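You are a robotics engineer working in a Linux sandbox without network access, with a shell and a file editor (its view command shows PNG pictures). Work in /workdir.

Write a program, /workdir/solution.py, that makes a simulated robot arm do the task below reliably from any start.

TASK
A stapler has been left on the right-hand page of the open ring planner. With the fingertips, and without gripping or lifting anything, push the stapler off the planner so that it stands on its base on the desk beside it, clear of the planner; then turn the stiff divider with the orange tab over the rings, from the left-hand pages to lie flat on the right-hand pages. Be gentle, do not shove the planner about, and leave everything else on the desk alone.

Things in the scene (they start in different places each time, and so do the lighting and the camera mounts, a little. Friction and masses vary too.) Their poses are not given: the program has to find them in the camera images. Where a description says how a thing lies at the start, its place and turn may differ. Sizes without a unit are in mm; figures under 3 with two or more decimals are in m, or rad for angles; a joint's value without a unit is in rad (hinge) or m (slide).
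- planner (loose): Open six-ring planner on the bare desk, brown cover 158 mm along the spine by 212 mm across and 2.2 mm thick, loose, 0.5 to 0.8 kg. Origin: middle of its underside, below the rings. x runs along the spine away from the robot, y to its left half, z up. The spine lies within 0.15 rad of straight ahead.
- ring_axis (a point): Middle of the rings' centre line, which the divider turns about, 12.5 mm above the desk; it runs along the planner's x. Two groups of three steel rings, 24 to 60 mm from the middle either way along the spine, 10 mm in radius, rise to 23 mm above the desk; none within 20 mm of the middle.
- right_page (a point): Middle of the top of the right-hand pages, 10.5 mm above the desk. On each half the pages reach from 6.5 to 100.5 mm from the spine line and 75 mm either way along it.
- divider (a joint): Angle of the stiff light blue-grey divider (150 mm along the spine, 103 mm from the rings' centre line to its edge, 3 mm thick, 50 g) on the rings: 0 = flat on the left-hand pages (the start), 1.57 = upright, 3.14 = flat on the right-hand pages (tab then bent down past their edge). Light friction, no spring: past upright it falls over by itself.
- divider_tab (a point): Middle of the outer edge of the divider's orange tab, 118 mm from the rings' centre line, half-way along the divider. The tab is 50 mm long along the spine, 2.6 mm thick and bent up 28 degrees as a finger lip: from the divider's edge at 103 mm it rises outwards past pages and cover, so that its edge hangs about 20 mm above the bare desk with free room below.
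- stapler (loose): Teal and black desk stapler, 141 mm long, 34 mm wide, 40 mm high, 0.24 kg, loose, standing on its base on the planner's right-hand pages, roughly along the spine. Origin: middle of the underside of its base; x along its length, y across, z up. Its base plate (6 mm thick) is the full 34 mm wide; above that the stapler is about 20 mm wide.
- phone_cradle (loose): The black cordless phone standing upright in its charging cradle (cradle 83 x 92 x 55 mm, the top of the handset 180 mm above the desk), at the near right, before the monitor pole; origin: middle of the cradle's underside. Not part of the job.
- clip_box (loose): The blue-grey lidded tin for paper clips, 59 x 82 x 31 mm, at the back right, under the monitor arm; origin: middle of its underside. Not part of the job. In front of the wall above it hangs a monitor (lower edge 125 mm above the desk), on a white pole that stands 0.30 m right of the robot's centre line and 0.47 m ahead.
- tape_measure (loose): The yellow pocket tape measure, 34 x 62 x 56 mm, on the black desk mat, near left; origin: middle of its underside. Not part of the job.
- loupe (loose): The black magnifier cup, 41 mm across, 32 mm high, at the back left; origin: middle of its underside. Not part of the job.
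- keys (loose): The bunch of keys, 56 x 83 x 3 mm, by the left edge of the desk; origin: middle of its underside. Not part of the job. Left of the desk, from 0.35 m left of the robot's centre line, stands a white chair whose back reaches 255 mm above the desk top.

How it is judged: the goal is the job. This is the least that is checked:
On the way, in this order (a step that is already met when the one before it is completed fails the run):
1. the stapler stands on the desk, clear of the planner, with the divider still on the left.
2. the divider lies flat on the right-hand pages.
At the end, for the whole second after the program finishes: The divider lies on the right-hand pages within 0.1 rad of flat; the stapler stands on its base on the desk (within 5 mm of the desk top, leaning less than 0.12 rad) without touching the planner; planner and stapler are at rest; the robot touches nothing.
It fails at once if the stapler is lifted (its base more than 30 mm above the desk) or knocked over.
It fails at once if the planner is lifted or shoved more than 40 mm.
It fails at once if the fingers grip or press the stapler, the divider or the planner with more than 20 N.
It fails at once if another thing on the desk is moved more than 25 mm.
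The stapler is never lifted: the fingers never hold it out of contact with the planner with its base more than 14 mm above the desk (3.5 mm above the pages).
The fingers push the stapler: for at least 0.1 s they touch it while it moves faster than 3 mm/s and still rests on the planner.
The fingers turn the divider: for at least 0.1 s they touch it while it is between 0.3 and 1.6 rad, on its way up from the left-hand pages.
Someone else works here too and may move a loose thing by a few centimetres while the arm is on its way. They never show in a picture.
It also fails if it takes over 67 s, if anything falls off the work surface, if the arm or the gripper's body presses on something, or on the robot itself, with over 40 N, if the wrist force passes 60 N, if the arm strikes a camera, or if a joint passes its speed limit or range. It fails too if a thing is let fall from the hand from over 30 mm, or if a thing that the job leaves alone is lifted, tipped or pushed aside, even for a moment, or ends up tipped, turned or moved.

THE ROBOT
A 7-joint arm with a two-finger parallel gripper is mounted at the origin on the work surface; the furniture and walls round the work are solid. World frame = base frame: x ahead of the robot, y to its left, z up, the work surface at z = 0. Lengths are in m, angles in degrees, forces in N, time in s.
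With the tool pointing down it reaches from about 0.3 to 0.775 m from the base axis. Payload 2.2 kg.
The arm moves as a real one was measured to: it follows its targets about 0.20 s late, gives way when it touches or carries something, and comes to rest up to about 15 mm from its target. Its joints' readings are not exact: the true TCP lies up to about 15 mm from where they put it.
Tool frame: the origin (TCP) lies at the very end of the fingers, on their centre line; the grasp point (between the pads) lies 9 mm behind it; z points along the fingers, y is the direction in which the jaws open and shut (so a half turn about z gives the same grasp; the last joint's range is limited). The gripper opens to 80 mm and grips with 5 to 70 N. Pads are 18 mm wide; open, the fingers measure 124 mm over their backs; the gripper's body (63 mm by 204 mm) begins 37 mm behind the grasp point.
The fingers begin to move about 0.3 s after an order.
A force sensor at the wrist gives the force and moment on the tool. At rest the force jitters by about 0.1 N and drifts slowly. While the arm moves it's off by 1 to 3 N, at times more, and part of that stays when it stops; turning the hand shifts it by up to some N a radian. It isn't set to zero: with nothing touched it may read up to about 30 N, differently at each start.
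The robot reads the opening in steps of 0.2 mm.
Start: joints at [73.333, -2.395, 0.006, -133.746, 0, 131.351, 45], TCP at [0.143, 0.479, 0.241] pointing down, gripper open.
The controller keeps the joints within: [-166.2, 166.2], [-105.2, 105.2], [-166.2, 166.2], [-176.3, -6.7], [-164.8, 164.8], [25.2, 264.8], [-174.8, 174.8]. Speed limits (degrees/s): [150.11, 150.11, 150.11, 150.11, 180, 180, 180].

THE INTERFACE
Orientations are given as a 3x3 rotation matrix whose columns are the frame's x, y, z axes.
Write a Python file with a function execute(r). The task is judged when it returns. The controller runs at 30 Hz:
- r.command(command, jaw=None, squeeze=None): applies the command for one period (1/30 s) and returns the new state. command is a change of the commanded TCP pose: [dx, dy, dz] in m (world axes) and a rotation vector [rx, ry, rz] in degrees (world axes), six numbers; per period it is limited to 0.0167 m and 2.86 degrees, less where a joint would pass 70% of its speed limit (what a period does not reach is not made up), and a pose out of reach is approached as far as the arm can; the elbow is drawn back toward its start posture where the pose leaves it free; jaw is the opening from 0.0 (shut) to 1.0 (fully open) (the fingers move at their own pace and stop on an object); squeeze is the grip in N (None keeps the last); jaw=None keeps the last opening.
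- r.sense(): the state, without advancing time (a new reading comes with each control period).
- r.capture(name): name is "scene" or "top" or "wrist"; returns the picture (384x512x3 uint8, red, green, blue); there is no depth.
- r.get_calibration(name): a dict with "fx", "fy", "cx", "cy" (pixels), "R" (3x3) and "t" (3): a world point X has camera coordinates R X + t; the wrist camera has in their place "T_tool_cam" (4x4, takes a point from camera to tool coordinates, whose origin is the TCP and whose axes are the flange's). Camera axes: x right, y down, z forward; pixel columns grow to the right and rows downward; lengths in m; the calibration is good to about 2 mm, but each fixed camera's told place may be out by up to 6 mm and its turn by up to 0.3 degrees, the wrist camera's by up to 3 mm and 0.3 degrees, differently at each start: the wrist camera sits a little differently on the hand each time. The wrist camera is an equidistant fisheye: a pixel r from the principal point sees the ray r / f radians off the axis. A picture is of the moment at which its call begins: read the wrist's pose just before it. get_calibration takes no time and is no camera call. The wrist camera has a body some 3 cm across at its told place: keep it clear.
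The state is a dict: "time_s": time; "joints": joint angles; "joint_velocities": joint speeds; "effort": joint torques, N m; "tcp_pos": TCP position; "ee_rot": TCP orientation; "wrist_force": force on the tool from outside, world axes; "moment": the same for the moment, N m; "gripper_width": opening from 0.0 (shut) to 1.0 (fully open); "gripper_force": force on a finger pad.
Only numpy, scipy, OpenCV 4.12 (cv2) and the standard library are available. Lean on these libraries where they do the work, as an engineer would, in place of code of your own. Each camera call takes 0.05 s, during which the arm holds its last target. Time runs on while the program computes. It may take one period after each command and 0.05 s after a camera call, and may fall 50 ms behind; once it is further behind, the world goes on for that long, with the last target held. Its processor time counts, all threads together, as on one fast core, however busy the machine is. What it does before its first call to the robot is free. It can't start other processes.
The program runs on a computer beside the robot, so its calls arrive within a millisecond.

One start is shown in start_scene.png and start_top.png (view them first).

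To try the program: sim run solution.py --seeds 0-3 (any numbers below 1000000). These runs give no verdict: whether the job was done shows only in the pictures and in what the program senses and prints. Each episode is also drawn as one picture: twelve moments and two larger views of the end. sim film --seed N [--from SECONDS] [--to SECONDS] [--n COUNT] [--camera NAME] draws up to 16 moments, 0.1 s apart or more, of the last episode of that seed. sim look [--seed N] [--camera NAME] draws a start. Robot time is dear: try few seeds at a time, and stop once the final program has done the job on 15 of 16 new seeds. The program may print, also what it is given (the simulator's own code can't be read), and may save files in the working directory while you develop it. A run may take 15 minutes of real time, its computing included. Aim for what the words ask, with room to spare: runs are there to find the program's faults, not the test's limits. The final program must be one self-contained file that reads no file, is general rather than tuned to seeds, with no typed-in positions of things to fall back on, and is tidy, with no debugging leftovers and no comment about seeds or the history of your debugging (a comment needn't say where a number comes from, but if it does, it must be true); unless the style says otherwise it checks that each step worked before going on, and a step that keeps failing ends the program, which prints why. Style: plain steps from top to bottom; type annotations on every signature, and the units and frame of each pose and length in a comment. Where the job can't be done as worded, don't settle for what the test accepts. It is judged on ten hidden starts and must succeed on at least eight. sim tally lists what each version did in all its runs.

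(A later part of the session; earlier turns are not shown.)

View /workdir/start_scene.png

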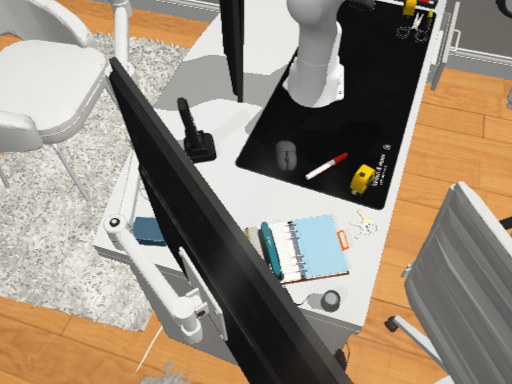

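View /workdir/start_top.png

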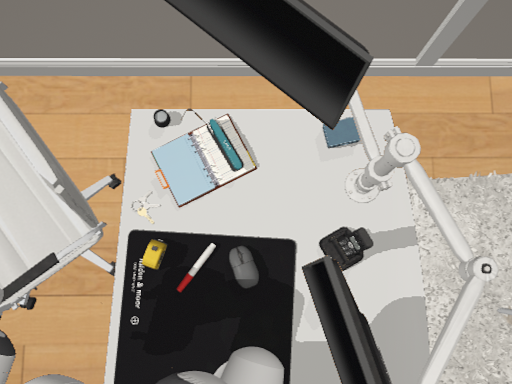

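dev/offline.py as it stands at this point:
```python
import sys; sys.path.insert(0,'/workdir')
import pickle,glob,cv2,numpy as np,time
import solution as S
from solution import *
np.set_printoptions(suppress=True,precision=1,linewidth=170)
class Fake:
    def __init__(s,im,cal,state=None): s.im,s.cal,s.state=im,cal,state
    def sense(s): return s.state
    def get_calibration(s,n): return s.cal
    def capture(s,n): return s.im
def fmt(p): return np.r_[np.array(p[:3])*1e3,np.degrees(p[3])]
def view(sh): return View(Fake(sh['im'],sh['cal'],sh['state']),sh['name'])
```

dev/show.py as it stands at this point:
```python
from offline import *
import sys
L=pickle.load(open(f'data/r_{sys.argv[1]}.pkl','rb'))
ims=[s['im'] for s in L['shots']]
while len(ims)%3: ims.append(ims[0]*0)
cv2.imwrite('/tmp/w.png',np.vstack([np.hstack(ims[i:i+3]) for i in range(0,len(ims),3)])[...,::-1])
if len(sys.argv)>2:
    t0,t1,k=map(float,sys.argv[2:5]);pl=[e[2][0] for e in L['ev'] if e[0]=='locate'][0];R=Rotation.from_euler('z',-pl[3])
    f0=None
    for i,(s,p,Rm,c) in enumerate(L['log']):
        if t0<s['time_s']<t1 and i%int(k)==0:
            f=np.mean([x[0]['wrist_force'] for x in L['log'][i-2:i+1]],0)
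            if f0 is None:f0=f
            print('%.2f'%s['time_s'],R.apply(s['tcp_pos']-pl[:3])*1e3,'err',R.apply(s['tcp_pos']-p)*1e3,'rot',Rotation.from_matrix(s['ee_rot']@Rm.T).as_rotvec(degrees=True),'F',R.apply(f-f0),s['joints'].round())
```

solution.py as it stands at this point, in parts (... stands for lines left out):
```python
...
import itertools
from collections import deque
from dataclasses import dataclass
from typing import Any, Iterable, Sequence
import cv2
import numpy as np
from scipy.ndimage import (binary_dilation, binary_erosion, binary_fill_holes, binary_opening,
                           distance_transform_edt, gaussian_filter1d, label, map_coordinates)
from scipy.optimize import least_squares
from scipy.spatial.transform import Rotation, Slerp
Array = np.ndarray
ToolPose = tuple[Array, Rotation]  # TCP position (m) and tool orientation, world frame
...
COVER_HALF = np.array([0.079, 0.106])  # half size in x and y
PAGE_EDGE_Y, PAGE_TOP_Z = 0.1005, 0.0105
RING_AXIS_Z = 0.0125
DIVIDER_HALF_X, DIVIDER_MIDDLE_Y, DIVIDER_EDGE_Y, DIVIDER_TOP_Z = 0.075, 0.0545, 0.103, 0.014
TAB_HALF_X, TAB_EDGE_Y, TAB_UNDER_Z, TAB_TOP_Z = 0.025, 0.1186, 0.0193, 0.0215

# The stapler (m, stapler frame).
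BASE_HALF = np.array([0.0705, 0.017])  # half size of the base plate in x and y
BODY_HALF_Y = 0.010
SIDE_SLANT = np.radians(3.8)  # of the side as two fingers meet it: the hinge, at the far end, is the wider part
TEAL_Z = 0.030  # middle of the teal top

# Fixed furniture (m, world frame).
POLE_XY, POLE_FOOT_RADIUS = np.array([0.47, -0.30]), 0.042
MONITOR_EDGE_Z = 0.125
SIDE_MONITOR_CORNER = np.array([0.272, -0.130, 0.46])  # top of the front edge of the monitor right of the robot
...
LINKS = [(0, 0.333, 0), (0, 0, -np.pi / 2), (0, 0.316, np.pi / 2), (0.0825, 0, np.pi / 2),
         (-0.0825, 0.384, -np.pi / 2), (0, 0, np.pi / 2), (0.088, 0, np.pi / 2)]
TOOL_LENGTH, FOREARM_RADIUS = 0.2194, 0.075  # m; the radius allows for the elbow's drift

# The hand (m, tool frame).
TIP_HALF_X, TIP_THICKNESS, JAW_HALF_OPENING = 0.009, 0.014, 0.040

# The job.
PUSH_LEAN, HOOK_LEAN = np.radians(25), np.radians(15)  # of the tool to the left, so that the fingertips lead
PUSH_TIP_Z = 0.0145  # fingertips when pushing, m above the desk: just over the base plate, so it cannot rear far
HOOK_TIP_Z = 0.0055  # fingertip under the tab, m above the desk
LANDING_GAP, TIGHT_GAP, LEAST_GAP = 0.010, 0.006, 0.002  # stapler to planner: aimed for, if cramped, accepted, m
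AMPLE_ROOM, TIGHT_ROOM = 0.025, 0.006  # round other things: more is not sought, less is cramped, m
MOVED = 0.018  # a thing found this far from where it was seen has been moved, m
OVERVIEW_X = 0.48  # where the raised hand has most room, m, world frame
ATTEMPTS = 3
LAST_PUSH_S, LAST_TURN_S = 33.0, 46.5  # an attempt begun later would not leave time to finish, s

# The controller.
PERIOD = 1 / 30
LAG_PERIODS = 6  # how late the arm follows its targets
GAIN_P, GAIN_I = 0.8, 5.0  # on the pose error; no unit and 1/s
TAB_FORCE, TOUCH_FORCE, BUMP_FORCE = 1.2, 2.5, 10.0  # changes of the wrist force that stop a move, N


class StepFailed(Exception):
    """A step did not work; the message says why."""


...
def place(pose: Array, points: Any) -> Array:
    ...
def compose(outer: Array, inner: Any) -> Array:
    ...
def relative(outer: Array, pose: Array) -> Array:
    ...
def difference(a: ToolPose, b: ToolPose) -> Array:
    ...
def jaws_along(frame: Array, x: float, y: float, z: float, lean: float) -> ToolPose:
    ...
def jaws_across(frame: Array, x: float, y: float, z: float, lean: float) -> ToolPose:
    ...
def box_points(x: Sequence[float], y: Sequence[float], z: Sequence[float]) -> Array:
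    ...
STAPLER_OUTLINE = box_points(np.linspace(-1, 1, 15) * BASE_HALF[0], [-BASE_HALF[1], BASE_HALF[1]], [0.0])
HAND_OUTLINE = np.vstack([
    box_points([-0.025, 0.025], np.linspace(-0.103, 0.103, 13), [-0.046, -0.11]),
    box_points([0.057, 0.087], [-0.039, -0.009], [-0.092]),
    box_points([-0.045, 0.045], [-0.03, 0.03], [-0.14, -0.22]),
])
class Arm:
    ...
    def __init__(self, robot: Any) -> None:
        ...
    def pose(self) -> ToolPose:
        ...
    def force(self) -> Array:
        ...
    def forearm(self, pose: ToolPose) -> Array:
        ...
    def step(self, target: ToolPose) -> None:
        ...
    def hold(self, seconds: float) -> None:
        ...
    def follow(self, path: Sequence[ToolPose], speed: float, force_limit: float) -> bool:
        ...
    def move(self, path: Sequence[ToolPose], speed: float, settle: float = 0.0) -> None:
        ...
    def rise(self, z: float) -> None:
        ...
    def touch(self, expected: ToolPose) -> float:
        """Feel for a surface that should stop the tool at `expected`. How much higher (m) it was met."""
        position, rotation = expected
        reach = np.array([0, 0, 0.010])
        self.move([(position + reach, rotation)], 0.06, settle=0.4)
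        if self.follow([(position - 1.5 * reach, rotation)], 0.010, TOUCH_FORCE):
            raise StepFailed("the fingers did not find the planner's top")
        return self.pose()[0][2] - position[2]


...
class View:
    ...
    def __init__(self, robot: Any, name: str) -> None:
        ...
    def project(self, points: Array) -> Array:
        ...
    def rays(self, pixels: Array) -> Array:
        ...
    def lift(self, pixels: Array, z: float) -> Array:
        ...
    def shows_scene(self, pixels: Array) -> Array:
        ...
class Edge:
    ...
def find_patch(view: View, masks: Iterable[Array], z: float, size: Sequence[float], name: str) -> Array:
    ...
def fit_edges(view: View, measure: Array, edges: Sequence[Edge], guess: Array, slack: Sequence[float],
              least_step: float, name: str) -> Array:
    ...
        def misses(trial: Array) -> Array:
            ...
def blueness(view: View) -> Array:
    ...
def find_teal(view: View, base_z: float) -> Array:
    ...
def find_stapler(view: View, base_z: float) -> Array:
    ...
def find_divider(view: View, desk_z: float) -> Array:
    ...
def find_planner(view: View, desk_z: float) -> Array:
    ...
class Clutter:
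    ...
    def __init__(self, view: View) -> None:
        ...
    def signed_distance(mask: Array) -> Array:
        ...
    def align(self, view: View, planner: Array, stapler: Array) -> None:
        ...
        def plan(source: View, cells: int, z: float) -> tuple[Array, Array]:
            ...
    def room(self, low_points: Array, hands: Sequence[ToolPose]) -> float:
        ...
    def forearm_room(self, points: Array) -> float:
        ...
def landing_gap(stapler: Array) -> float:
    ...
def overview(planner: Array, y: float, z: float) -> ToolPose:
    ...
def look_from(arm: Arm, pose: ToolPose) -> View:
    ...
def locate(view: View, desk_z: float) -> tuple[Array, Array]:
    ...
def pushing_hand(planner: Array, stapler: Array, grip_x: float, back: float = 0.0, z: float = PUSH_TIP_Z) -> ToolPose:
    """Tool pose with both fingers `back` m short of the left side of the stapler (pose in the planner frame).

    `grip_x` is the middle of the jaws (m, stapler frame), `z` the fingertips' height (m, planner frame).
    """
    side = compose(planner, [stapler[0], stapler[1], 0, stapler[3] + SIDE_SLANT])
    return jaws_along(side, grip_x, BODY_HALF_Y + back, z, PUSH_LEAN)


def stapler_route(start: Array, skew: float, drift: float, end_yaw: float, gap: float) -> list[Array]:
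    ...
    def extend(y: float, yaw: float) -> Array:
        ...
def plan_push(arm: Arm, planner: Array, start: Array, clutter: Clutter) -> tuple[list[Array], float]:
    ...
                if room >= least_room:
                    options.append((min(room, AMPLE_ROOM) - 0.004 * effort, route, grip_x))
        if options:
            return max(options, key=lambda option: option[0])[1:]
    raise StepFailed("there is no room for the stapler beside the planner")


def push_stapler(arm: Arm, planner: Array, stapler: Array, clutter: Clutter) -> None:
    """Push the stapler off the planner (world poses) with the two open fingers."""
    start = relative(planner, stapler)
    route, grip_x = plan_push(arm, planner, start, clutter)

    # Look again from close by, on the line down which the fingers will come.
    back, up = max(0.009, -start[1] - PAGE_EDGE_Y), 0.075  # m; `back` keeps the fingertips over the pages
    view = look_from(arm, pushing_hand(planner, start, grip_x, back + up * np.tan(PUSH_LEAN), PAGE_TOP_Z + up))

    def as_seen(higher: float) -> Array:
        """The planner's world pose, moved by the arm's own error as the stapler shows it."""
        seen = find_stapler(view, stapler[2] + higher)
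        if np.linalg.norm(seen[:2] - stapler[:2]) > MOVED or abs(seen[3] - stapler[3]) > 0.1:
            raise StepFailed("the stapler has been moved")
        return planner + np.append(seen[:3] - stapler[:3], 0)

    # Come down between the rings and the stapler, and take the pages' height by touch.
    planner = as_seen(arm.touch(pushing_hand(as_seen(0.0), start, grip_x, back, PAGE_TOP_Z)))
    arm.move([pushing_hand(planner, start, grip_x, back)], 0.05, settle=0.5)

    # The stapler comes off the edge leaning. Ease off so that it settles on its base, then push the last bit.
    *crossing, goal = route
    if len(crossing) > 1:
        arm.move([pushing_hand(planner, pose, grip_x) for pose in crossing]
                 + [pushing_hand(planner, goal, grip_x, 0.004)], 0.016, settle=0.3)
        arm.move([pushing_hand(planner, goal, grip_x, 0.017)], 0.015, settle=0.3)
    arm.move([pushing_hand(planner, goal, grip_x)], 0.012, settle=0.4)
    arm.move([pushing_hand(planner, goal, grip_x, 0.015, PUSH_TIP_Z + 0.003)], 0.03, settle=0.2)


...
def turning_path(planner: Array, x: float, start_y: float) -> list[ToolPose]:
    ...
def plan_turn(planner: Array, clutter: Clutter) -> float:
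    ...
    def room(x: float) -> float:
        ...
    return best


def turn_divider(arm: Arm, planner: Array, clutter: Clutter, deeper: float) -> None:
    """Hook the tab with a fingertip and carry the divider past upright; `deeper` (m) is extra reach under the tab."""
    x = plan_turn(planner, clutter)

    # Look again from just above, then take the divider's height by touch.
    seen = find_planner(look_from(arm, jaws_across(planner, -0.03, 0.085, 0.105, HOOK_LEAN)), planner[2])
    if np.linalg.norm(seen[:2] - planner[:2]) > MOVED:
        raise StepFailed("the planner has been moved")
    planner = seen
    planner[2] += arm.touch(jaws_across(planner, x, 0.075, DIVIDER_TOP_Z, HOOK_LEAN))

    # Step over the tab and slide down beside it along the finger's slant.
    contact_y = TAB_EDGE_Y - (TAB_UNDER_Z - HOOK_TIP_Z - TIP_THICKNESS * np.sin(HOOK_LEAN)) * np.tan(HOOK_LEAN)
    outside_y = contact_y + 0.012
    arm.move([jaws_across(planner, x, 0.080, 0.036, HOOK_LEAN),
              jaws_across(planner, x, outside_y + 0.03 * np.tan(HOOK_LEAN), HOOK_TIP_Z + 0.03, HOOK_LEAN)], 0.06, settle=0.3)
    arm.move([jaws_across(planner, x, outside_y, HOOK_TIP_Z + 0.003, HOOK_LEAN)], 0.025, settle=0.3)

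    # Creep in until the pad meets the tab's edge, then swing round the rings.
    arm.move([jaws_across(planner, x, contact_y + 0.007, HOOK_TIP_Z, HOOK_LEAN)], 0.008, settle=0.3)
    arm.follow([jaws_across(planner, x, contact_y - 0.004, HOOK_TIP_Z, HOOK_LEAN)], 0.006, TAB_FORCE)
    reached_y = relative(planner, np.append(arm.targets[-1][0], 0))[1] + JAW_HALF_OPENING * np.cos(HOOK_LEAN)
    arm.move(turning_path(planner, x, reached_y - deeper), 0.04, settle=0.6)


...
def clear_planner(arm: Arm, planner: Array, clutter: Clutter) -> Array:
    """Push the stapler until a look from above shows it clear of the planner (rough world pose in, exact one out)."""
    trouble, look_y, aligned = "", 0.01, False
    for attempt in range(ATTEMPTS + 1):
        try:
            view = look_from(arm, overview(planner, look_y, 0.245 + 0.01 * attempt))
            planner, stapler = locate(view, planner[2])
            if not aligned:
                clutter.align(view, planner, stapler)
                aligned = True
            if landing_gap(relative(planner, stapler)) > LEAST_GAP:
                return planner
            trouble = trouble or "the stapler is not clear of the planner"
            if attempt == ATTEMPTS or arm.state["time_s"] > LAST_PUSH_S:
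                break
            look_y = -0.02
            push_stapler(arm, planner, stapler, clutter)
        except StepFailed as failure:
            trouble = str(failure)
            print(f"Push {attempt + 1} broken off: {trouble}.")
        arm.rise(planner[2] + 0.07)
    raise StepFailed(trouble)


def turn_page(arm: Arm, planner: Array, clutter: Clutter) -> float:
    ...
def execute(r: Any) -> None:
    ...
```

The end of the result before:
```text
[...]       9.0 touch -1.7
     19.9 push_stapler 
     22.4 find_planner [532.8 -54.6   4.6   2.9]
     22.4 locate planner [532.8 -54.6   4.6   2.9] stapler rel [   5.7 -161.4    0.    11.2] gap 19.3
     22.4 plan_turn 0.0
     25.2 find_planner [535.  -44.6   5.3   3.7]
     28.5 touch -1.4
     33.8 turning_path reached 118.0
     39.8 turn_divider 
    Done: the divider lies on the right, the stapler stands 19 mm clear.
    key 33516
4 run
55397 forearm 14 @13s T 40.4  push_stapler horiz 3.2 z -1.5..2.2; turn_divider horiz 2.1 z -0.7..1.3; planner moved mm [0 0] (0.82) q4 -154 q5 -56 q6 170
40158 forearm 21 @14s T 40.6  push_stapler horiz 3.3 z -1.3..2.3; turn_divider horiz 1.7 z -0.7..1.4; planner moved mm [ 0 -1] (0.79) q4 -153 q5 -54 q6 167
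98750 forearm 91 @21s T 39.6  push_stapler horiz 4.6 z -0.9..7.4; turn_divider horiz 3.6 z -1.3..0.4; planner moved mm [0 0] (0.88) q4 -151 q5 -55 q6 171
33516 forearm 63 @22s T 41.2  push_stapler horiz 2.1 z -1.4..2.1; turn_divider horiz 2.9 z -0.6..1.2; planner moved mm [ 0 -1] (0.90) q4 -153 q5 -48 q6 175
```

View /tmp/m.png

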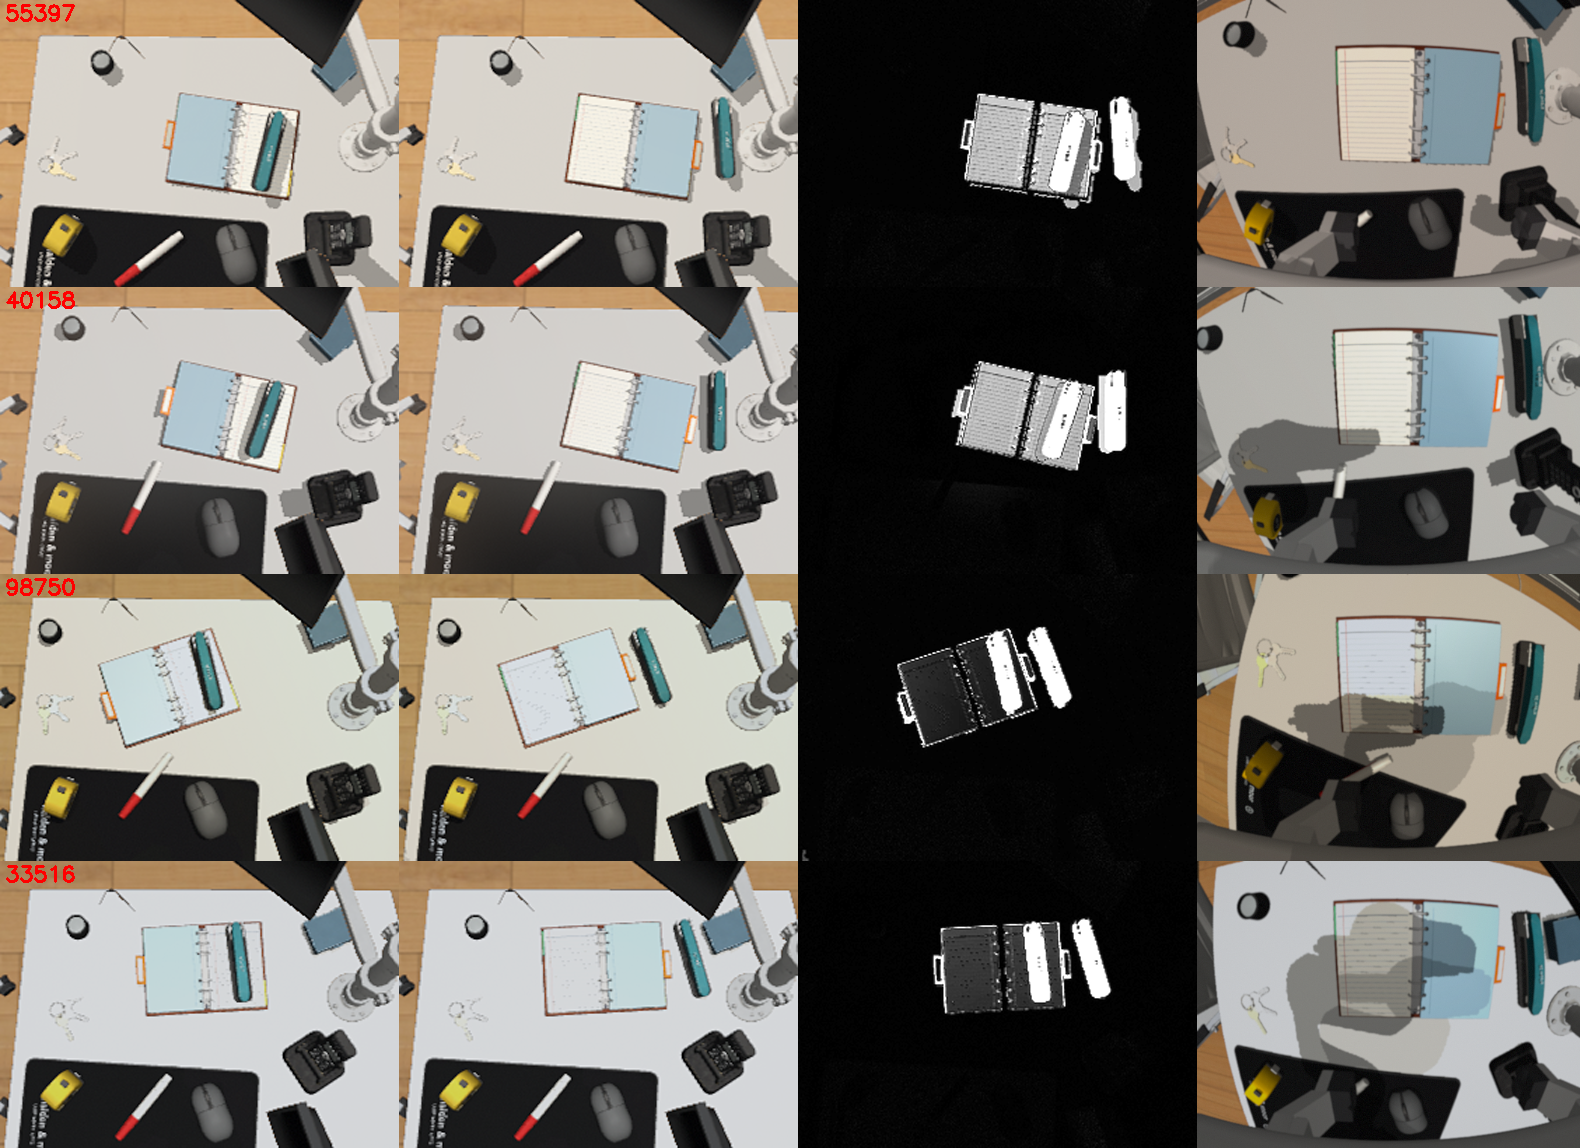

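```bash
cd /workdir; cat > dev/tilt.py <<'E'
import sys;sys.path.insert(0,'dev')
from offline import *
import copy
def tilted(v,sh,w):
    u=copy.copy(v);R=Rotation.from_rotvec([*w,0]).as_matrix();t=sh['state']['tcp_pos'];u.axes=R@v.axes;u.origin=t+R@(v.origin-t);return u
cost=[0]
ls=S.least_squares
def spy(*a,**k):
    f=ls(*a,**k);cost[0]=f.cost/len(f.fun);return f
S.least_squares=spy
from scipy.optimize import minimize
for k in ['55397','40158','98750','33516','42776','96104']:
    L=pickle.load(open(f'data/r_{k}.pkl','rb'));sh=L['shots'];V=[view(s) for s in sh];print(k)
    for i in (1,3,4):
        def c(w):
            try: find_planner(tilted(V[i],sh[i],np.radians(w)),0.003);return cost[0]
            except StepFailed: return 9
        G=[(a,b) for a in (-3,0,3) for b in (-3,0,3)];y=[c(np.array(g)) for g in G]
        r=minimize(c,G[int(np.argmin(y))],method='Nelder-Mead',options=dict(maxfev=40,initial_simplex=np.array(G[int(np.argmin(y))])+np.array([[0,0],[1.,0],[0,1.]])))
        u=tilted(V[i],sh[i],np.radians(r.x));p=find_planner(u,0.003);p0=find_planner(V[i],0.003)
        bz=PAGE_TOP_Z if i==1 else 0
        try:o=(fmt(relative(p0,find_stapler(V[i],p0[2]+bz))),fmt(relative(p,find_stapler(u,p[2]+bz))))
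        except StepFailed:o=''
        print('  ',i,'tilt',r.x,'cost %.3f->%.3f'%(c(np.zeros(2)),r.fun),fmt(p0),fmt(p),*o)
    t0,t1=V[0],V[-1]
    try: print('   top: stapler moved',fmt(relative(compose(find_teal(t0,PAGE_TOP_Z),[0,0,0,0])*[1,1,1,0]+[0,0,0,p[3]],find_teal(t1,0))))
    except StepFailed as e: print(e)
E
python3 dev/tilt.py
```

```text
55397
   1 tilt [0.3 1.7] cost 0.039->0.037 [483.4 -89.4   2.2  -7.8] [475.9 -88.2   1.8  -7.9] [ -5.7 -63.8  10.5  -7.2] [ -4.8 -64.   10.5  -6.4]
   3 tilt [2.4 2.5] cost 0.012->0.002 [482.5 -91.2   1.4  -7.9] [470.8 -80.3   3.   -8.2] [  33.6 -158.4    0.     9.9] [  34.4 -153.6    0.    11.6]
   4 tilt [-0.4 -2.3] cost 0.044->0.035 [480.2 -80.    3.1  -7.1] [485.4 -80.5   2.5  -6.9] [  31.4 -161.4    0.     9.2] [  30.2 -165.4   -0.     6.4]
   top: stapler moved [ 37.1 -93.  -10.5   8.9]
40158
   1 tilt [0.9 1.2] cost 0.023->0.020 [480.2 -79.9   1.5 -11.8] [474.8 -76.1   1.7 -11.8] [  2.3 -64.2  10.5  -7.4] [  2.9 -63.8  10.5  -6.7]
   3 tilt [1.5 1.1] cost 0.009->0.005 [479.1 -81.5   1.  -11.8] [474.2 -75.    2.  -11.9] [  40.  -154.9    0.    10. ] [  40.  -152.1    0.    10.8]
   4 tilt [-0.9 -2.1] cost 0.046->0.037 [480.2 -71.6   2.5 -11. ] [484.9 -73.2   2.1 -10.8] [  38.7 -157.3   -0.     8.6] [  37.8 -162.6   -0.     6.1]
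   top: stapler moved [ 34.8 -88.8 -10.5  10.2]
98750
   1 tilt [-0.3  6.8] cost 0.031->0.015 [519.7  14.2   4.6  18.8] [490.6  12.6  -0.3  18.6] [ -0.1 -71.8  10.5  -6.5] [  3.3 -71.8  10.5  -3.4]
   3 tilt [1.5 3.4] cost 0.016->0.004 [518.9  12.    3.8  18.7] [503.7  19.1   2.7  18.4] [ -12.8 -153.9    0.     0. ] [ -12.  -151.2    0.     1.8]
   4 tilt [-0.1 -4.1] cost 0.064->0.042 [518.   19.    4.5  19.7] [526.9  19.6   4.4  20. ] [ -16.6 -157.8   -0.    -0.9] [ -19.9 -165.2   -0.    -5.8]
   top: stapler moved [-15.5 -79.4 -10.5  -0.9]
33516
   1 tilt [ 0.5 13. ] cost 0.052->0.027 [534.1 -51.9   6.6   3.1] [478.6 -49.9  -7.7   3.1] [  2.  -62.8  10.5   2.1] [  7.6 -65.3  10.5   8. ]
   3 tilt [1.5 1.8] cost 0.011->0.005 [532.8 -54.6   4.6   2.9] [524.7 -47.6   3.3   2.7] [   5.7 -161.4    0.    11.2] [   5.7 -159.1   -0.    12.2]
   4 tilt [-0.3 -2.1] cost 0.067->0.056 [534.9 -44.6   5.3   3.7] [539.7 -44.9   5.2   3.8] [   2.1 -164.5   -0.    10.3] [   0.6 -167.6   -0.     7.8]
   top: stapler moved [  1.9 -95.4 -10.5  10.9]
42776
   1 tilt [-1.2 10.8] cost 0.040->0.022 [539.5  76.    4.9  12.5] [493.6  71.   -6.7  12.4] [  4.5 -64.2  10.5  -6.2] [  9.6 -65.9  10.5  -1.4]
   3 tilt [1.3 3.6] cost 0.013->0.004 [539.   73.3   4.   12.4] [522.6  79.4   0.3  12. ] [ -14.5 -149.     0.     0.8] [ -13.3 -148.2    0.     3. ]
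   4 tilt [ 0.3 -3.4] cost 0.054->0.044 [536.5  79.8   3.7  13.2] [544.1  80.9   3.3  13.5] [ -18.4 -153.3   -0.    -0.2] [ -20.4 -156.3   -0.    -4.2]
   top: stapler moved [-21.2 -84.  -10.5   1.3]
96104
   1 tilt [2.5 6.6] cost 0.029->0.011 [549.  -44.8   4.8  -3.2] [521.8 -33.9  -9.1  -3.6] [ -0.5 -70.2  10.5   5. ] [  2.6 -72.9  10.5   8.2]
   3 tilt [2.5 3.2] cost 0.017->0.007 [548.1 -47.4   2.8  -3.3] [533.7 -35.8  -0.5  -3.7] [ -30.2 -148.8    0.     2.1] [ -28.7 -148.1    0.     4.3]
   4 tilt [ 0.8 -0.1] cost 0.036->0.030 [550.1 -34.8   2.7  -2.6] [550.4 -33.2   2.7  -2.6] [ -33.  -150.8   -0.     1.4] [ -31.9 -148.4    0.     1.3]
   top: stapler moved [-30.9 -76.7 -10.5   1.6]
```

```bash
cd /workdir; python3 dev/show.py 98750 11 15.5 5 | cut -c1-105; python3 - <<'E'
s=open('solution.py').read()
def rep(a,b):
    global s
    assert s.count(a)==1,(a,s.count(a))
    s=s.replace(a,b)
def between(a,b,new):
    global s
    i=s.index(a);j=s.index(b,i) if b else len(s);s=s[:i]+new+s[j:]
rep("BODY_HALF_Y = 0.010\n","SIDE_Y = 0.016  # where the fingertips' leading edge is, by the readings, while they push its left side\n")
rep("BODY_HALF_Y + back","SIDE_Y + back")
rep("max(0.009, -start[1] - PAGE_EDGE_Y)","max(0.004, -start[1] - PAGE_EDGE_Y - 0.005)")
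rep("PUSH_TIP_Z = 0.0145","PUSH_TIP_Z = 0.0155")
rep("0.010, 0.006, 0.002","0.009, 0.005, 0.004")
rep("MOVED = 0.018","MOVED = 0.014")
rep("TAB_FORCE, TOUCH_FORCE, BUMP_FORCE = 1.2, 2.5, 10.0","TAB_FORCE, TOUCH_FORCE, BUMP_FORCE = 1.2, 2.2, 12.0")
rep('''        reach = np.array([0, 0, 0.010])
        self.move([(position + reach, rotation)], 0.06, settle=0.4)
        if self.follow([(position - 1.5 * reach, rotation)], 0.010, TOUCH_FORCE):''','''        reach = np.array([0, 0, 0.011])
        self.move([(position + reach, rotation)], 0.06, settle=0.4)
        if self.follow([(position - reach, rotation)], 0.006, TOUCH_FORCE):''')
rep("def push_stapler(arm: Arm, planner: Array, stapler: Array, clutter: Clutter) -> None:\n    \"\"\"Push the stapler off the planner (world poses) with the two open fingers.\"\"\"","def push_stapler(arm: Arm, planner: Array, stapler: Array, clutter: Clutter, further: float) -> None:\n    \"\"\"Push the stapler off the planner (world poses) with the two open fingers, `further` m beyond the plan.\"\"\"")
between("    def as_seen(higher","    arm.move([pushing_hand(planner, start, grip_x, back)], 0.05",'''    seen = find_stapler(view, stapler[2])
    if np.linalg.norm(seen[:2] - stapler[:2]) > MOVED or abs(seen[3] - stapler[3]) > 0.1:
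        raise StepFailed("the stapler has been moved")

    # A small difference is the arm's own error and holds for the planner too. Its height comes by touch, on the pages.
    higher = arm.touch(pushing_hand(planner + (seen - stapler) * [1, 1, 1, 0], start, grip_x, back, PAGE_TOP_Z))
    planner = planner + (find_stapler(view, stapler[2] + higher) - stapler) * [1, 1, 1, 0]
''')
rep("PAGE_TOP_Z + up))\n\n","PAGE_TOP_Z + up))\n")
rep("    arm.move([pushing_hand(planner, goal, grip_x)], 0.012","    arm.move([pushing_hand(planner, goal, grip_x, -further)], 0.012")
rep("pushing_hand(planner, goal, grip_x, 0.017)","pushing_hand(planner, goal, grip_x, 0.015)")
rep("pushing_hand(planner, goal, grip_x, 0.004)","pushing_hand(planner, goal, grip_x, 0.002)")
rep('''            look_y = -0.02
            push_stapler(arm, planner, stapler, clutter)
''','''            push_stapler(arm, planner, stapler, clutter, 0.003 * pushes)
            pushes += 1
''')
rep('trouble, look_y, aligned = "", 0.01, False','trouble, pushes, aligned = "", 0, False')
rep("overview(planner, look_y, 0.245 + 0.01 * attempt)","overview(planner, -0.02 if attempt else 0.01, 0.245 + 0.01 * attempt)")
between("    x = plan_turn(planner, clutter)\n","    planner[2] += arm.touch(jaws_across",'''    # Look again from just above, then take the divider's height by touch.
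    planner = find_planner(look_from(arm, jaws_across(planner, -0.03, 0.085, 0.105, HOOK_LEAN)), planner[2])
    x = plan_turn(planner, clutter)
''')
open('solution.py','w').write(s)
E
sed -n '/^def landing_gap/,$p' solution.py; awk 'length>120{print FILENAME": "FNR": "length}' solution.py
```

```text
11.01 [  4.3 -43.9  19.3] err [-0.3  2.   0.8] rot [ 0.  -0.   0.2] F [0. 0. 0.] [  25.   33.  -24. -129.
11.18 [  2.2 -48.5  19.3] err [-2.2  0.4  0.8] rot [ 0.3 -0.1  0.2] F [0.2 0.1 0.5] [  25.   33.  -24. -1
11.34 [  0.4 -51.8  19.8] err [-3.7  0.3  1.3] rot [0.2 0.1 0.2] F [ 0.2 -0.4 -0.3] [  24.   33.  -24. -1
11.51 [  1.1 -54.7  21.5] err [-2.8  0.9  3.1] rot [0.  0.2 0.2] F [-0.1 -0.2 -0. ] [  24.   33.  -24. -1
11.68 [  2.4 -59.   21.5] err [-1.3  0.2  3. ] rot [0.  0.2 0.4] F [0.  0.2 0.2] [  24.   33.  -24. -127.
11.84 [  3.4 -63.2  19.5] err [-0.1 -0.3  1.1] rot [0.1 0.1 0.5] F [-0.4  0.8  2.1] [  24.   34.  -24. -1
12.01 [  4.1 -66.   19.4] err [0.9 0.7 0.9] rot [0.  0.  0.5] F [-0.1  1.2  1.9] [  23.   34.  -24. -126.
12.18 [  3.7 -69.4  19.3] err [1.6 1.2 0.8] rot [-0.  -0.1 -0.1] F [0.3 1.6 2.2] [  23.   34.  -24. -126.
12.34 [  1.7 -74.2  19.2] err [0.8 0.2 0.8] rot [-0.  -0.1 -0.7] F [1.4 1.1 1.8] [  23.   34.  -24. -126.
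12.51 [ -0.1 -77.9  19.1] err [0.2 0.3 0.7] rot [-0.  -0.1 -1.1] F [1.  1.3 2. ] [  22.   34.  -24. -126.
12.68 [ -1.1 -80.2  19.1] err [0.3 1.8 0.6] rot [-0.   0.1 -0.8] F [0.8 1.7 2.8] [  22.   34.  -24. -126.
12.84 [ -1.8 -83.9  18.9] err [0.8 1.9 0.4] rot [ 0.1  0.2 -0.5] F [-0.1  2.4  3.8] [  21.   34.  -24. -1
13.01 [ -2.7 -88.9  18.8] err [1.  0.6 0.3] rot [ 0.1  0.1 -0.2] F [-0.1  2.2  4.3] [  21.   34.  -24. -1
13.18 [ -3.2 -94.1  19.1] err [ 1.9 -1.2  0.6] rot [-0.2  0.  -0.3] F [-0.9  3.   6.6] [  21.   34.  -25.
13.34 [ -4.3 -98.1  18.8] err [ 2.1 -1.9  0.3] rot [-0.2 -0.1 -0.3] F [0.2 1.3 3.8] [  20.   34.  -25. -1
13.51 [  -6.2 -100.6   17.8] err [ 1.5 -1.2 -0.7] rot [-0.  -0.2  0.1] F [0.7 1.5 6. ] [  20.   34.  -26.
13.68 [  -8.6 -103.5   17.3] err [ 0.3 -1.3 -1.2] rot [-0.1 -0.   0. ] F [1.1 0.1 3.1] [  20.   34.  -26.
13.84 [ -12.2 -105.3   15.2] err [-2.2 -0.4 -3.3] rot [ 0.   0.2 -0.1] F [0.7 0.  0.3] [  20.   35.  -27.
14.01 [ -13.1 -107.3   15.3] err [-2.2 -0.  -3.2] rot [ 0.   0.2 -0.1] F [-0.6  0.5 -0. ] [  20.   35.  -
14.18 [ -12.6 -110.8   17.1] err [-0.8 -1.4 -1.4] rot [-0.1  0.1 -0.1] F [-0.7 -0.2 -0. ] [  20.   35.  -
14.34 [ -12.6 -112.6   17.9] err [-0.  -1.4 -0.6] rot [-0. -0.  0.] F [-0.2 -0.1  0.2] [  20.   35.  -28.
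14.51 [ -13.2 -113.    17.8] err [-0.1 -0.4 -0.7] rot [0.1 0.  0. ] F [-0.5  0.1 -0.3] [  20.   35.  -28.
14.68 [ -13.7 -114.2   18.3] err [-0.1 -0.5 -0.2] rot [ 0.1 -0.   0. ] F [-0.1  0.4 -0. ] [  20.   35.  -
14.84 [ -14.  -114.8   19. ] err [-0.1 -0.6  0.5] rot [ 0.  -0.   0.1] F [-0.1 -0.3 -0.6] [  20.   35.  -
15.01 [ -14.3 -114.2   19.1] err [-0.4  0.2  0.6] rot [-0.1  0.   0.2] F [-0.5 -0.5 -0.5] [  21.   35.  -
15.18 [ -14.4 -113.6   19. ] err [-0.5  0.8  0.5] rot [-0.1  0.1  0.3] F [-0.4 -0.6 -0.5] [  21.   35.  -
15.34 [ -14.4 -113.8   19.2] err [-0.5  0.3  0.7] rot [-0.1  0.   0.3] F [-0.4 -0.1  0. ] [  21.   35.  -
def landing_gap(stapler: Array) -> float:
    """Gap (m) from the stapler (pose in the planner frame) to the cover, and to the tab once that is turned over."""
    inner_edge = place(stapler, STAPLER_OUTLINE[STAPLER_OUTLINE[:, 1] > 0])
    planner_edge = np.where(np.abs(inner_edge[:, 0]) < TAB_HALF_X + 0.01, TAB_EDGE_Y + 0.001, COVER_HALF[1])
    return float(np.min(-inner_edge[:, 1] - planner_edge))


def overview(planner: Array, y: float, z: float) -> ToolPose:
    """Tool pose at `y`, `z` (m, planner frame) above the planner (world pose), keeping between the two monitors."""
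    return jaws_along(planner, np.clip(OVERVIEW_X - planner[0], -0.05, 0.02), y, z, 0.0)


def look_from(arm: Arm, pose: ToolPose) -> View:
    arm.move([pose], 0.15, settle=0.5)
    return View(arm.robot, "wrist")


def locate(view: View, desk_z: float) -> tuple[Array, Array]:
    """World poses of planner and stapler in a survey picture; `desk_z` is the desk's rough height (m, world)."""
    planner = find_planner(view, desk_z)
    stapler = find_stapler(view, planner[2])
    if relative(planner, stapler)[1] > -PAGE_EDGE_Y:
        stapler = find_stapler(view, planner[2] + PAGE_TOP_Z)
    return planner, stapler


def pushing_hand(planner: Array, stapler: Array, grip_x: float, back: float = 0.0, z: float = PUSH_TIP_Z) -> ToolPose:
    """Tool pose with both fingers `back` m short of the left side of the stapler (pose in the planner frame).

    `grip_x` is the middle of the jaws (m, stapler frame), `z` the fingertips' height (m, planner frame).
    """
    side = compose(planner, [stapler[0], stapler[1], 0, stapler[3] + SIDE_SLANT])
    return jaws_along(side, grip_x, SIDE_Y + back, z, PUSH_LEAN)


def stapler_route(start: Array, skew: float, drift: float, end_yaw: float, gap: float) -> list[Array]:
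    """Stapler poses (planner frame) from `start` to a place `gap` m clear of the planner.

    Pushed off parallel to the pages' edge it would roll over, so it crosses turned by `skew`: one end then
    comes down first and props it. It travels `drift` off its own sideways direction and ends at `end_yaw`.
    """
    route = [start]

    def extend(y: float, yaw: float) -> Array:
        x0, y0, _, yaw0 = route[-1]
        return np.array([x0 + (y0 - y) * np.tan((yaw0 + yaw) / 2 + drift), y, 0, yaw])

    for y in (-PAGE_EDGE_Y + 0.006, -PAGE_EDGE_Y - 0.018):
        if y < start[1] - 0.005:
            route.append(extend(y, skew))
    end_y = -TAB_EDGE_Y - BASE_HALF[1]
    for _ in range(2):
        end_y -= gap - landing_gap(extend(end_y, end_yaw))
    return route + [extend(end_y, end_yaw)]


def plan_push(arm: Arm, planner: Array, start: Array, clutter: Clutter) -> tuple[list[Array], float]:
    """The route from `start` (planner frame) and the jaws' place along the stapler (m) that leave most room."""
    skews, drifts, end_yaws = np.radians([-24, -17, 17, 24]), np.radians([-14, 0, 14]), np.radians([-10, -5, 0, 5, 10])
    for gap, least_room in ((LANDING_GAP, TIGHT_ROOM), (TIGHT_GAP, 0.0)):
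        options = []
        for skew, drift, end_yaw in itertools.product(skews, drifts, end_yaws):
            route = stapler_route(start, skew, drift, end_yaw, gap)
            turns = np.abs(np.diff([pose[3] for pose in route]))
            if turns[-1] > np.radians(20):
                continue
            swept = np.vstack([place(compose(planner, pose), STAPLER_OUTLINE) for pose in route[1:]])
            arm_room = min(clutter.forearm_room(arm.forearm(pushing_hand(planner, pose, 0.0))) for pose in route[-2:])
            for grip_x in (-0.010, 0.0, 0.010):
                room = min(arm_room, clutter.room(swept, [pushing_hand(planner, pose, grip_x) for pose in route]))
                effort = turns.sum() + abs(drift) + 2 * abs(end_yaw) + 10 * abs(grip_x)
                if room >= least_room:
                    options.append((min(room, AMPLE_ROOM) - 0.004 * effort, route, grip_x))
        if options:
            return max(options, key=lambda option: option[0])[1:]
    raise StepFailed("there is no room for the stapler beside the planner")


def push_stapler(arm: Arm, planner: Array, stapler: Array, clutter: Clutter, further: float) -> None:
    """Push the stapler off the planner (world poses) with the two open fingers, `further` m beyond the plan."""
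    start = relative(planner, stapler)
    route, grip_x = plan_push(arm, planner, start, clutter)

    # Look again from close by, on the line down which the fingers will come.
    back, up = max(0.004, -start[1] - PAGE_EDGE_Y - 0.005), 0.075  # m; `back` keeps the fingertips over the pages
    view = look_from(arm, pushing_hand(planner, start, grip_x, back + up * np.tan(PUSH_LEAN), PAGE_TOP_Z + up))
    seen = find_stapler(view, stapler[2])
    if np.linalg.norm(seen[:2] - stapler[:2]) > MOVED or abs(seen[3] - stapler[3]) > 0.1:
        raise StepFailed("the stapler has been moved")

    # A small difference is the arm's own error and holds for the planner too. Its height comes by touch, on the pages.
    higher = arm.touch(pushing_hand(planner + (seen - stapler) * [1, 1, 1, 0], start, grip_x, back, PAGE_TOP_Z))
    planner = planner + (find_stapler(view, stapler[2] + higher) - stapler) * [1, 1, 1, 0]
    arm.move([pushing_hand(planner, start, grip_x, back)], 0.05, settle=0.5)

    # The stapler comes off the edge leaning. Ease off so that it settles on its base, then push the last bit.
    *crossing, goal = route
    if len(crossing) > 1:
        arm.move([pushing_hand(planner, pose, grip_x) for pose in crossing]
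                 + [pushing_hand(planner, goal, grip_x, 0.002)], 0.016, settle=0.3)
        arm.move([pushing_hand(planner, goal, grip_x, 0.015)], 0.015, settle=0.3)
    arm.move([pushing_hand(planner, goal, grip_x, -further)], 0.012, settle=0.4)
    arm.move([pushing_hand(planner, goal, grip_x, 0.015, PUSH_TIP_Z + 0.003)], 0.03, settle=0.2)


# ---------------------------------------------------------------- the divider

def turning_path(planner: Array, x: float, start_y: float) -> list[ToolPose]:
    """Tool poses that swing the left fingertip round the rings from under the tab at `x`, `start_y` (m, planner frame).

    The tab's edge first rides on the finger's pad. As the divider rises the fingertip works in to the tab's middle.
    """
    degrees = np.arange(2, 111, 4)  # up from the left-hand pages
    radii = np.interp(degrees, [2, 14, 30, 50], [start_y - 0.001, start_y - 0.003, start_y - 0.0055, 0.109])  # m
    leans = np.interp(degrees, [14, 100], [HOOK_LEAN, np.radians(35)])
    return [jaws_across(planner, x, radius * np.cos(angle),
                        RING_AXIS_Z + radius * np.sin(angle) - TIP_THICKNESS * np.sin(lean), lean)
            for radius, angle, lean in zip(radii, np.radians(degrees), leans)]


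def plan_turn(planner: Array, clutter: Clutter) -> float:
    """The place along the tab (m, planner frame) that leaves the hand most room."""
    def room(x: float) -> float:
        tip = place(planner, box_points([x - TIP_HALF_X, x + TIP_HALF_X], [0.125, 0.14], [0.0]))
        return clutter.room(tip, [jaws_across(planner, x, 0.125, 0.0, HOOK_LEAN)] + turning_path(planner, x, TAB_EDGE_Y))

    best = max((0.0, -0.007, 0.007, -0.014, 0.014), key=lambda x: min(room(x), AMPLE_ROOM))
    if room(best) < 0:
        raise StepFailed("there is no room for the hand beside the tab")
    return best


def turn_divider(arm: Arm, planner: Array, clutter: Clutter, deeper: float) -> None:
    """Hook the tab with a fingertip and carry the divider past upright; `deeper` (m) is extra reach under the tab."""
    # Look again from just above, then take the divider's height by touch.
    planner = find_planner(look_from(arm, jaws_across(planner, -0.03, 0.085, 0.105, HOOK_LEAN)), planner[2])
    x = plan_turn(planner, clutter)
    planner[2] += arm.touch(jaws_across(planner, x, 0.075, DIVIDER_TOP_Z, HOOK_LEAN))

    # Step over the tab and slide down beside it along the finger's slant.
    contact_y = TAB_EDGE_Y - (TAB_UNDER_Z - HOOK_TIP_Z - TIP_THICKNESS * np.sin(HOOK_LEAN)) * np.tan(HOOK_LEAN)
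    outside_y = contact_y + 0.012
    arm.move([jaws_across(planner, x, 0.080, 0.036, HOOK_LEAN),
              jaws_across(planner, x, outside_y + 0.03 * np.tan(HOOK_LEAN), HOOK_TIP_Z + 0.03, HOOK_LEAN)], 0.06, settle=0.3)
    arm.move([jaws_across(planner, x, outside_y, HOOK_TIP_Z + 0.003, HOOK_LEAN)], 0.025, settle=0.3)

    # Creep in until the pad meets the tab's edge, then swing round the rings.
    arm.move([jaws_across(planner, x, contact_y + 0.007, HOOK_TIP_Z, HOOK_LEAN)], 0.008, settle=0.3)
    arm.follow([jaws_across(planner, x, contact_y - 0.004, HOOK_TIP_Z, HOOK_LEAN)], 0.006, TAB_FORCE)
    reached_y = relative(planner, np.append(arm.targets[-1][0], 0))[1] + JAW_HALF_OPENING * np.cos(HOOK_LEAN)
    arm.move(turning_path(planner, x, reached_y - deeper), 0.04, settle=0.6)


# ---------------------------------------------------------------- the job

def clear_planner(arm: Arm, planner: Array, clutter: Clutter) -> Array:
    """Push the stapler until a look from above shows it clear of the planner (rough world pose in, exact one out)."""
    trouble, pushes, aligned = "", 0, False
    for attempt in range(ATTEMPTS + 1):
        try:
            view = look_from(arm, overview(planner, -0.02 if attempt else 0.01, 0.245 + 0.01 * attempt))
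            planner, stapler = locate(view, planner[2])
            if not aligned:
                clutter.align(view, planner, stapler)
                aligned = True
            if landing_gap(relative(planner, stapler)) > LEAST_GAP:
                return planner
            trouble = trouble or "the stapler is not clear of the planner"
            if attempt == ATTEMPTS or arm.state["time_s"] > LAST_PUSH_S:
                break
            push_stapler(arm, planner, stapler, clutter, 0.003 * pushes)
            pushes += 1
        except StepFailed as failure:
            trouble = str(failure)
            print(f"Push {attempt + 1} broken off: {trouble}.")
        arm.rise(planner[2] + 0.07)
    raise StepFailed(trouble)


def turn_page(arm: Arm, planner: Array, clutter: Clutter) -> float:
    """Turn the divider until a look from above shows it on the right half. The stapler's gap (m) in that look."""
    trouble, on_left = "the divider did not go over", True
    for attempt in range(ATTEMPTS):
        try:
            if on_left and arm.state["time_s"] < LAST_TURN_S:
                turn_divider(arm, planner, clutter, 0.0015 * attempt)
        except StepFailed as failure:
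            trouble = str(failure)
            print(f"Turn {attempt + 1} broken off: {trouble}.")
        arm.rise(planner[2] + 0.07)
        try:
            on_left = False
            view = look_from(arm, jaws_across(planner, -0.02, 0.05, 0.22 + 0.02 * attempt, 0.0))
            divider = find_divider(view, planner[2])
            if relative(planner, divider)[1] < 0:
                planner = compose(divider, [0, DIVIDER_MIDDLE_Y, -DIVIDER_TOP_Z, 0])
                return landing_gap(relative(planner, find_stapler(view, planner[2])))
            planner, on_left = find_planner(view, planner[2]), True
        except StepFailed as failure:
            trouble = str(failure)
            print(f"Check {attempt + 1} broken off: {trouble}.")
    raise StepFailed(trouble)


def execute(r: Any) -> None:
    try:
        # Map the desk while the arm is out of the way, then swing in above the height of the chair's back.
        arm = Arm(r)
        clutter = Clutter(View(r, "top"))
        planner = compose(clutter.stapler, [0, DIVIDER_MIDDLE_Y, -PAGE_TOP_Z, 0])  # the stapler is on the right half
        position, rotation = arm.pose()
        arm.move([(position + [0.06, -0.12, 0.06], rotation), overview(planner, 0.02, 0.245)], 0.2)

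        planner = clear_planner(arm, planner, clutter)
        gap = turn_page(arm, planner, clutter)
        if gap < 0:
            raise StepFailed("the divider is over, but the stapler does not look clear of it")
        print(f"Done: the divider lies on the right, the stapler stands {1000 * gap:.0f} mm clear.")
    except StepFailed as failure:
        print(f"Stopped: {failure}.")
solution.py: 156: 123
solution.py: 579: 121
solution.py: 598: 125
```

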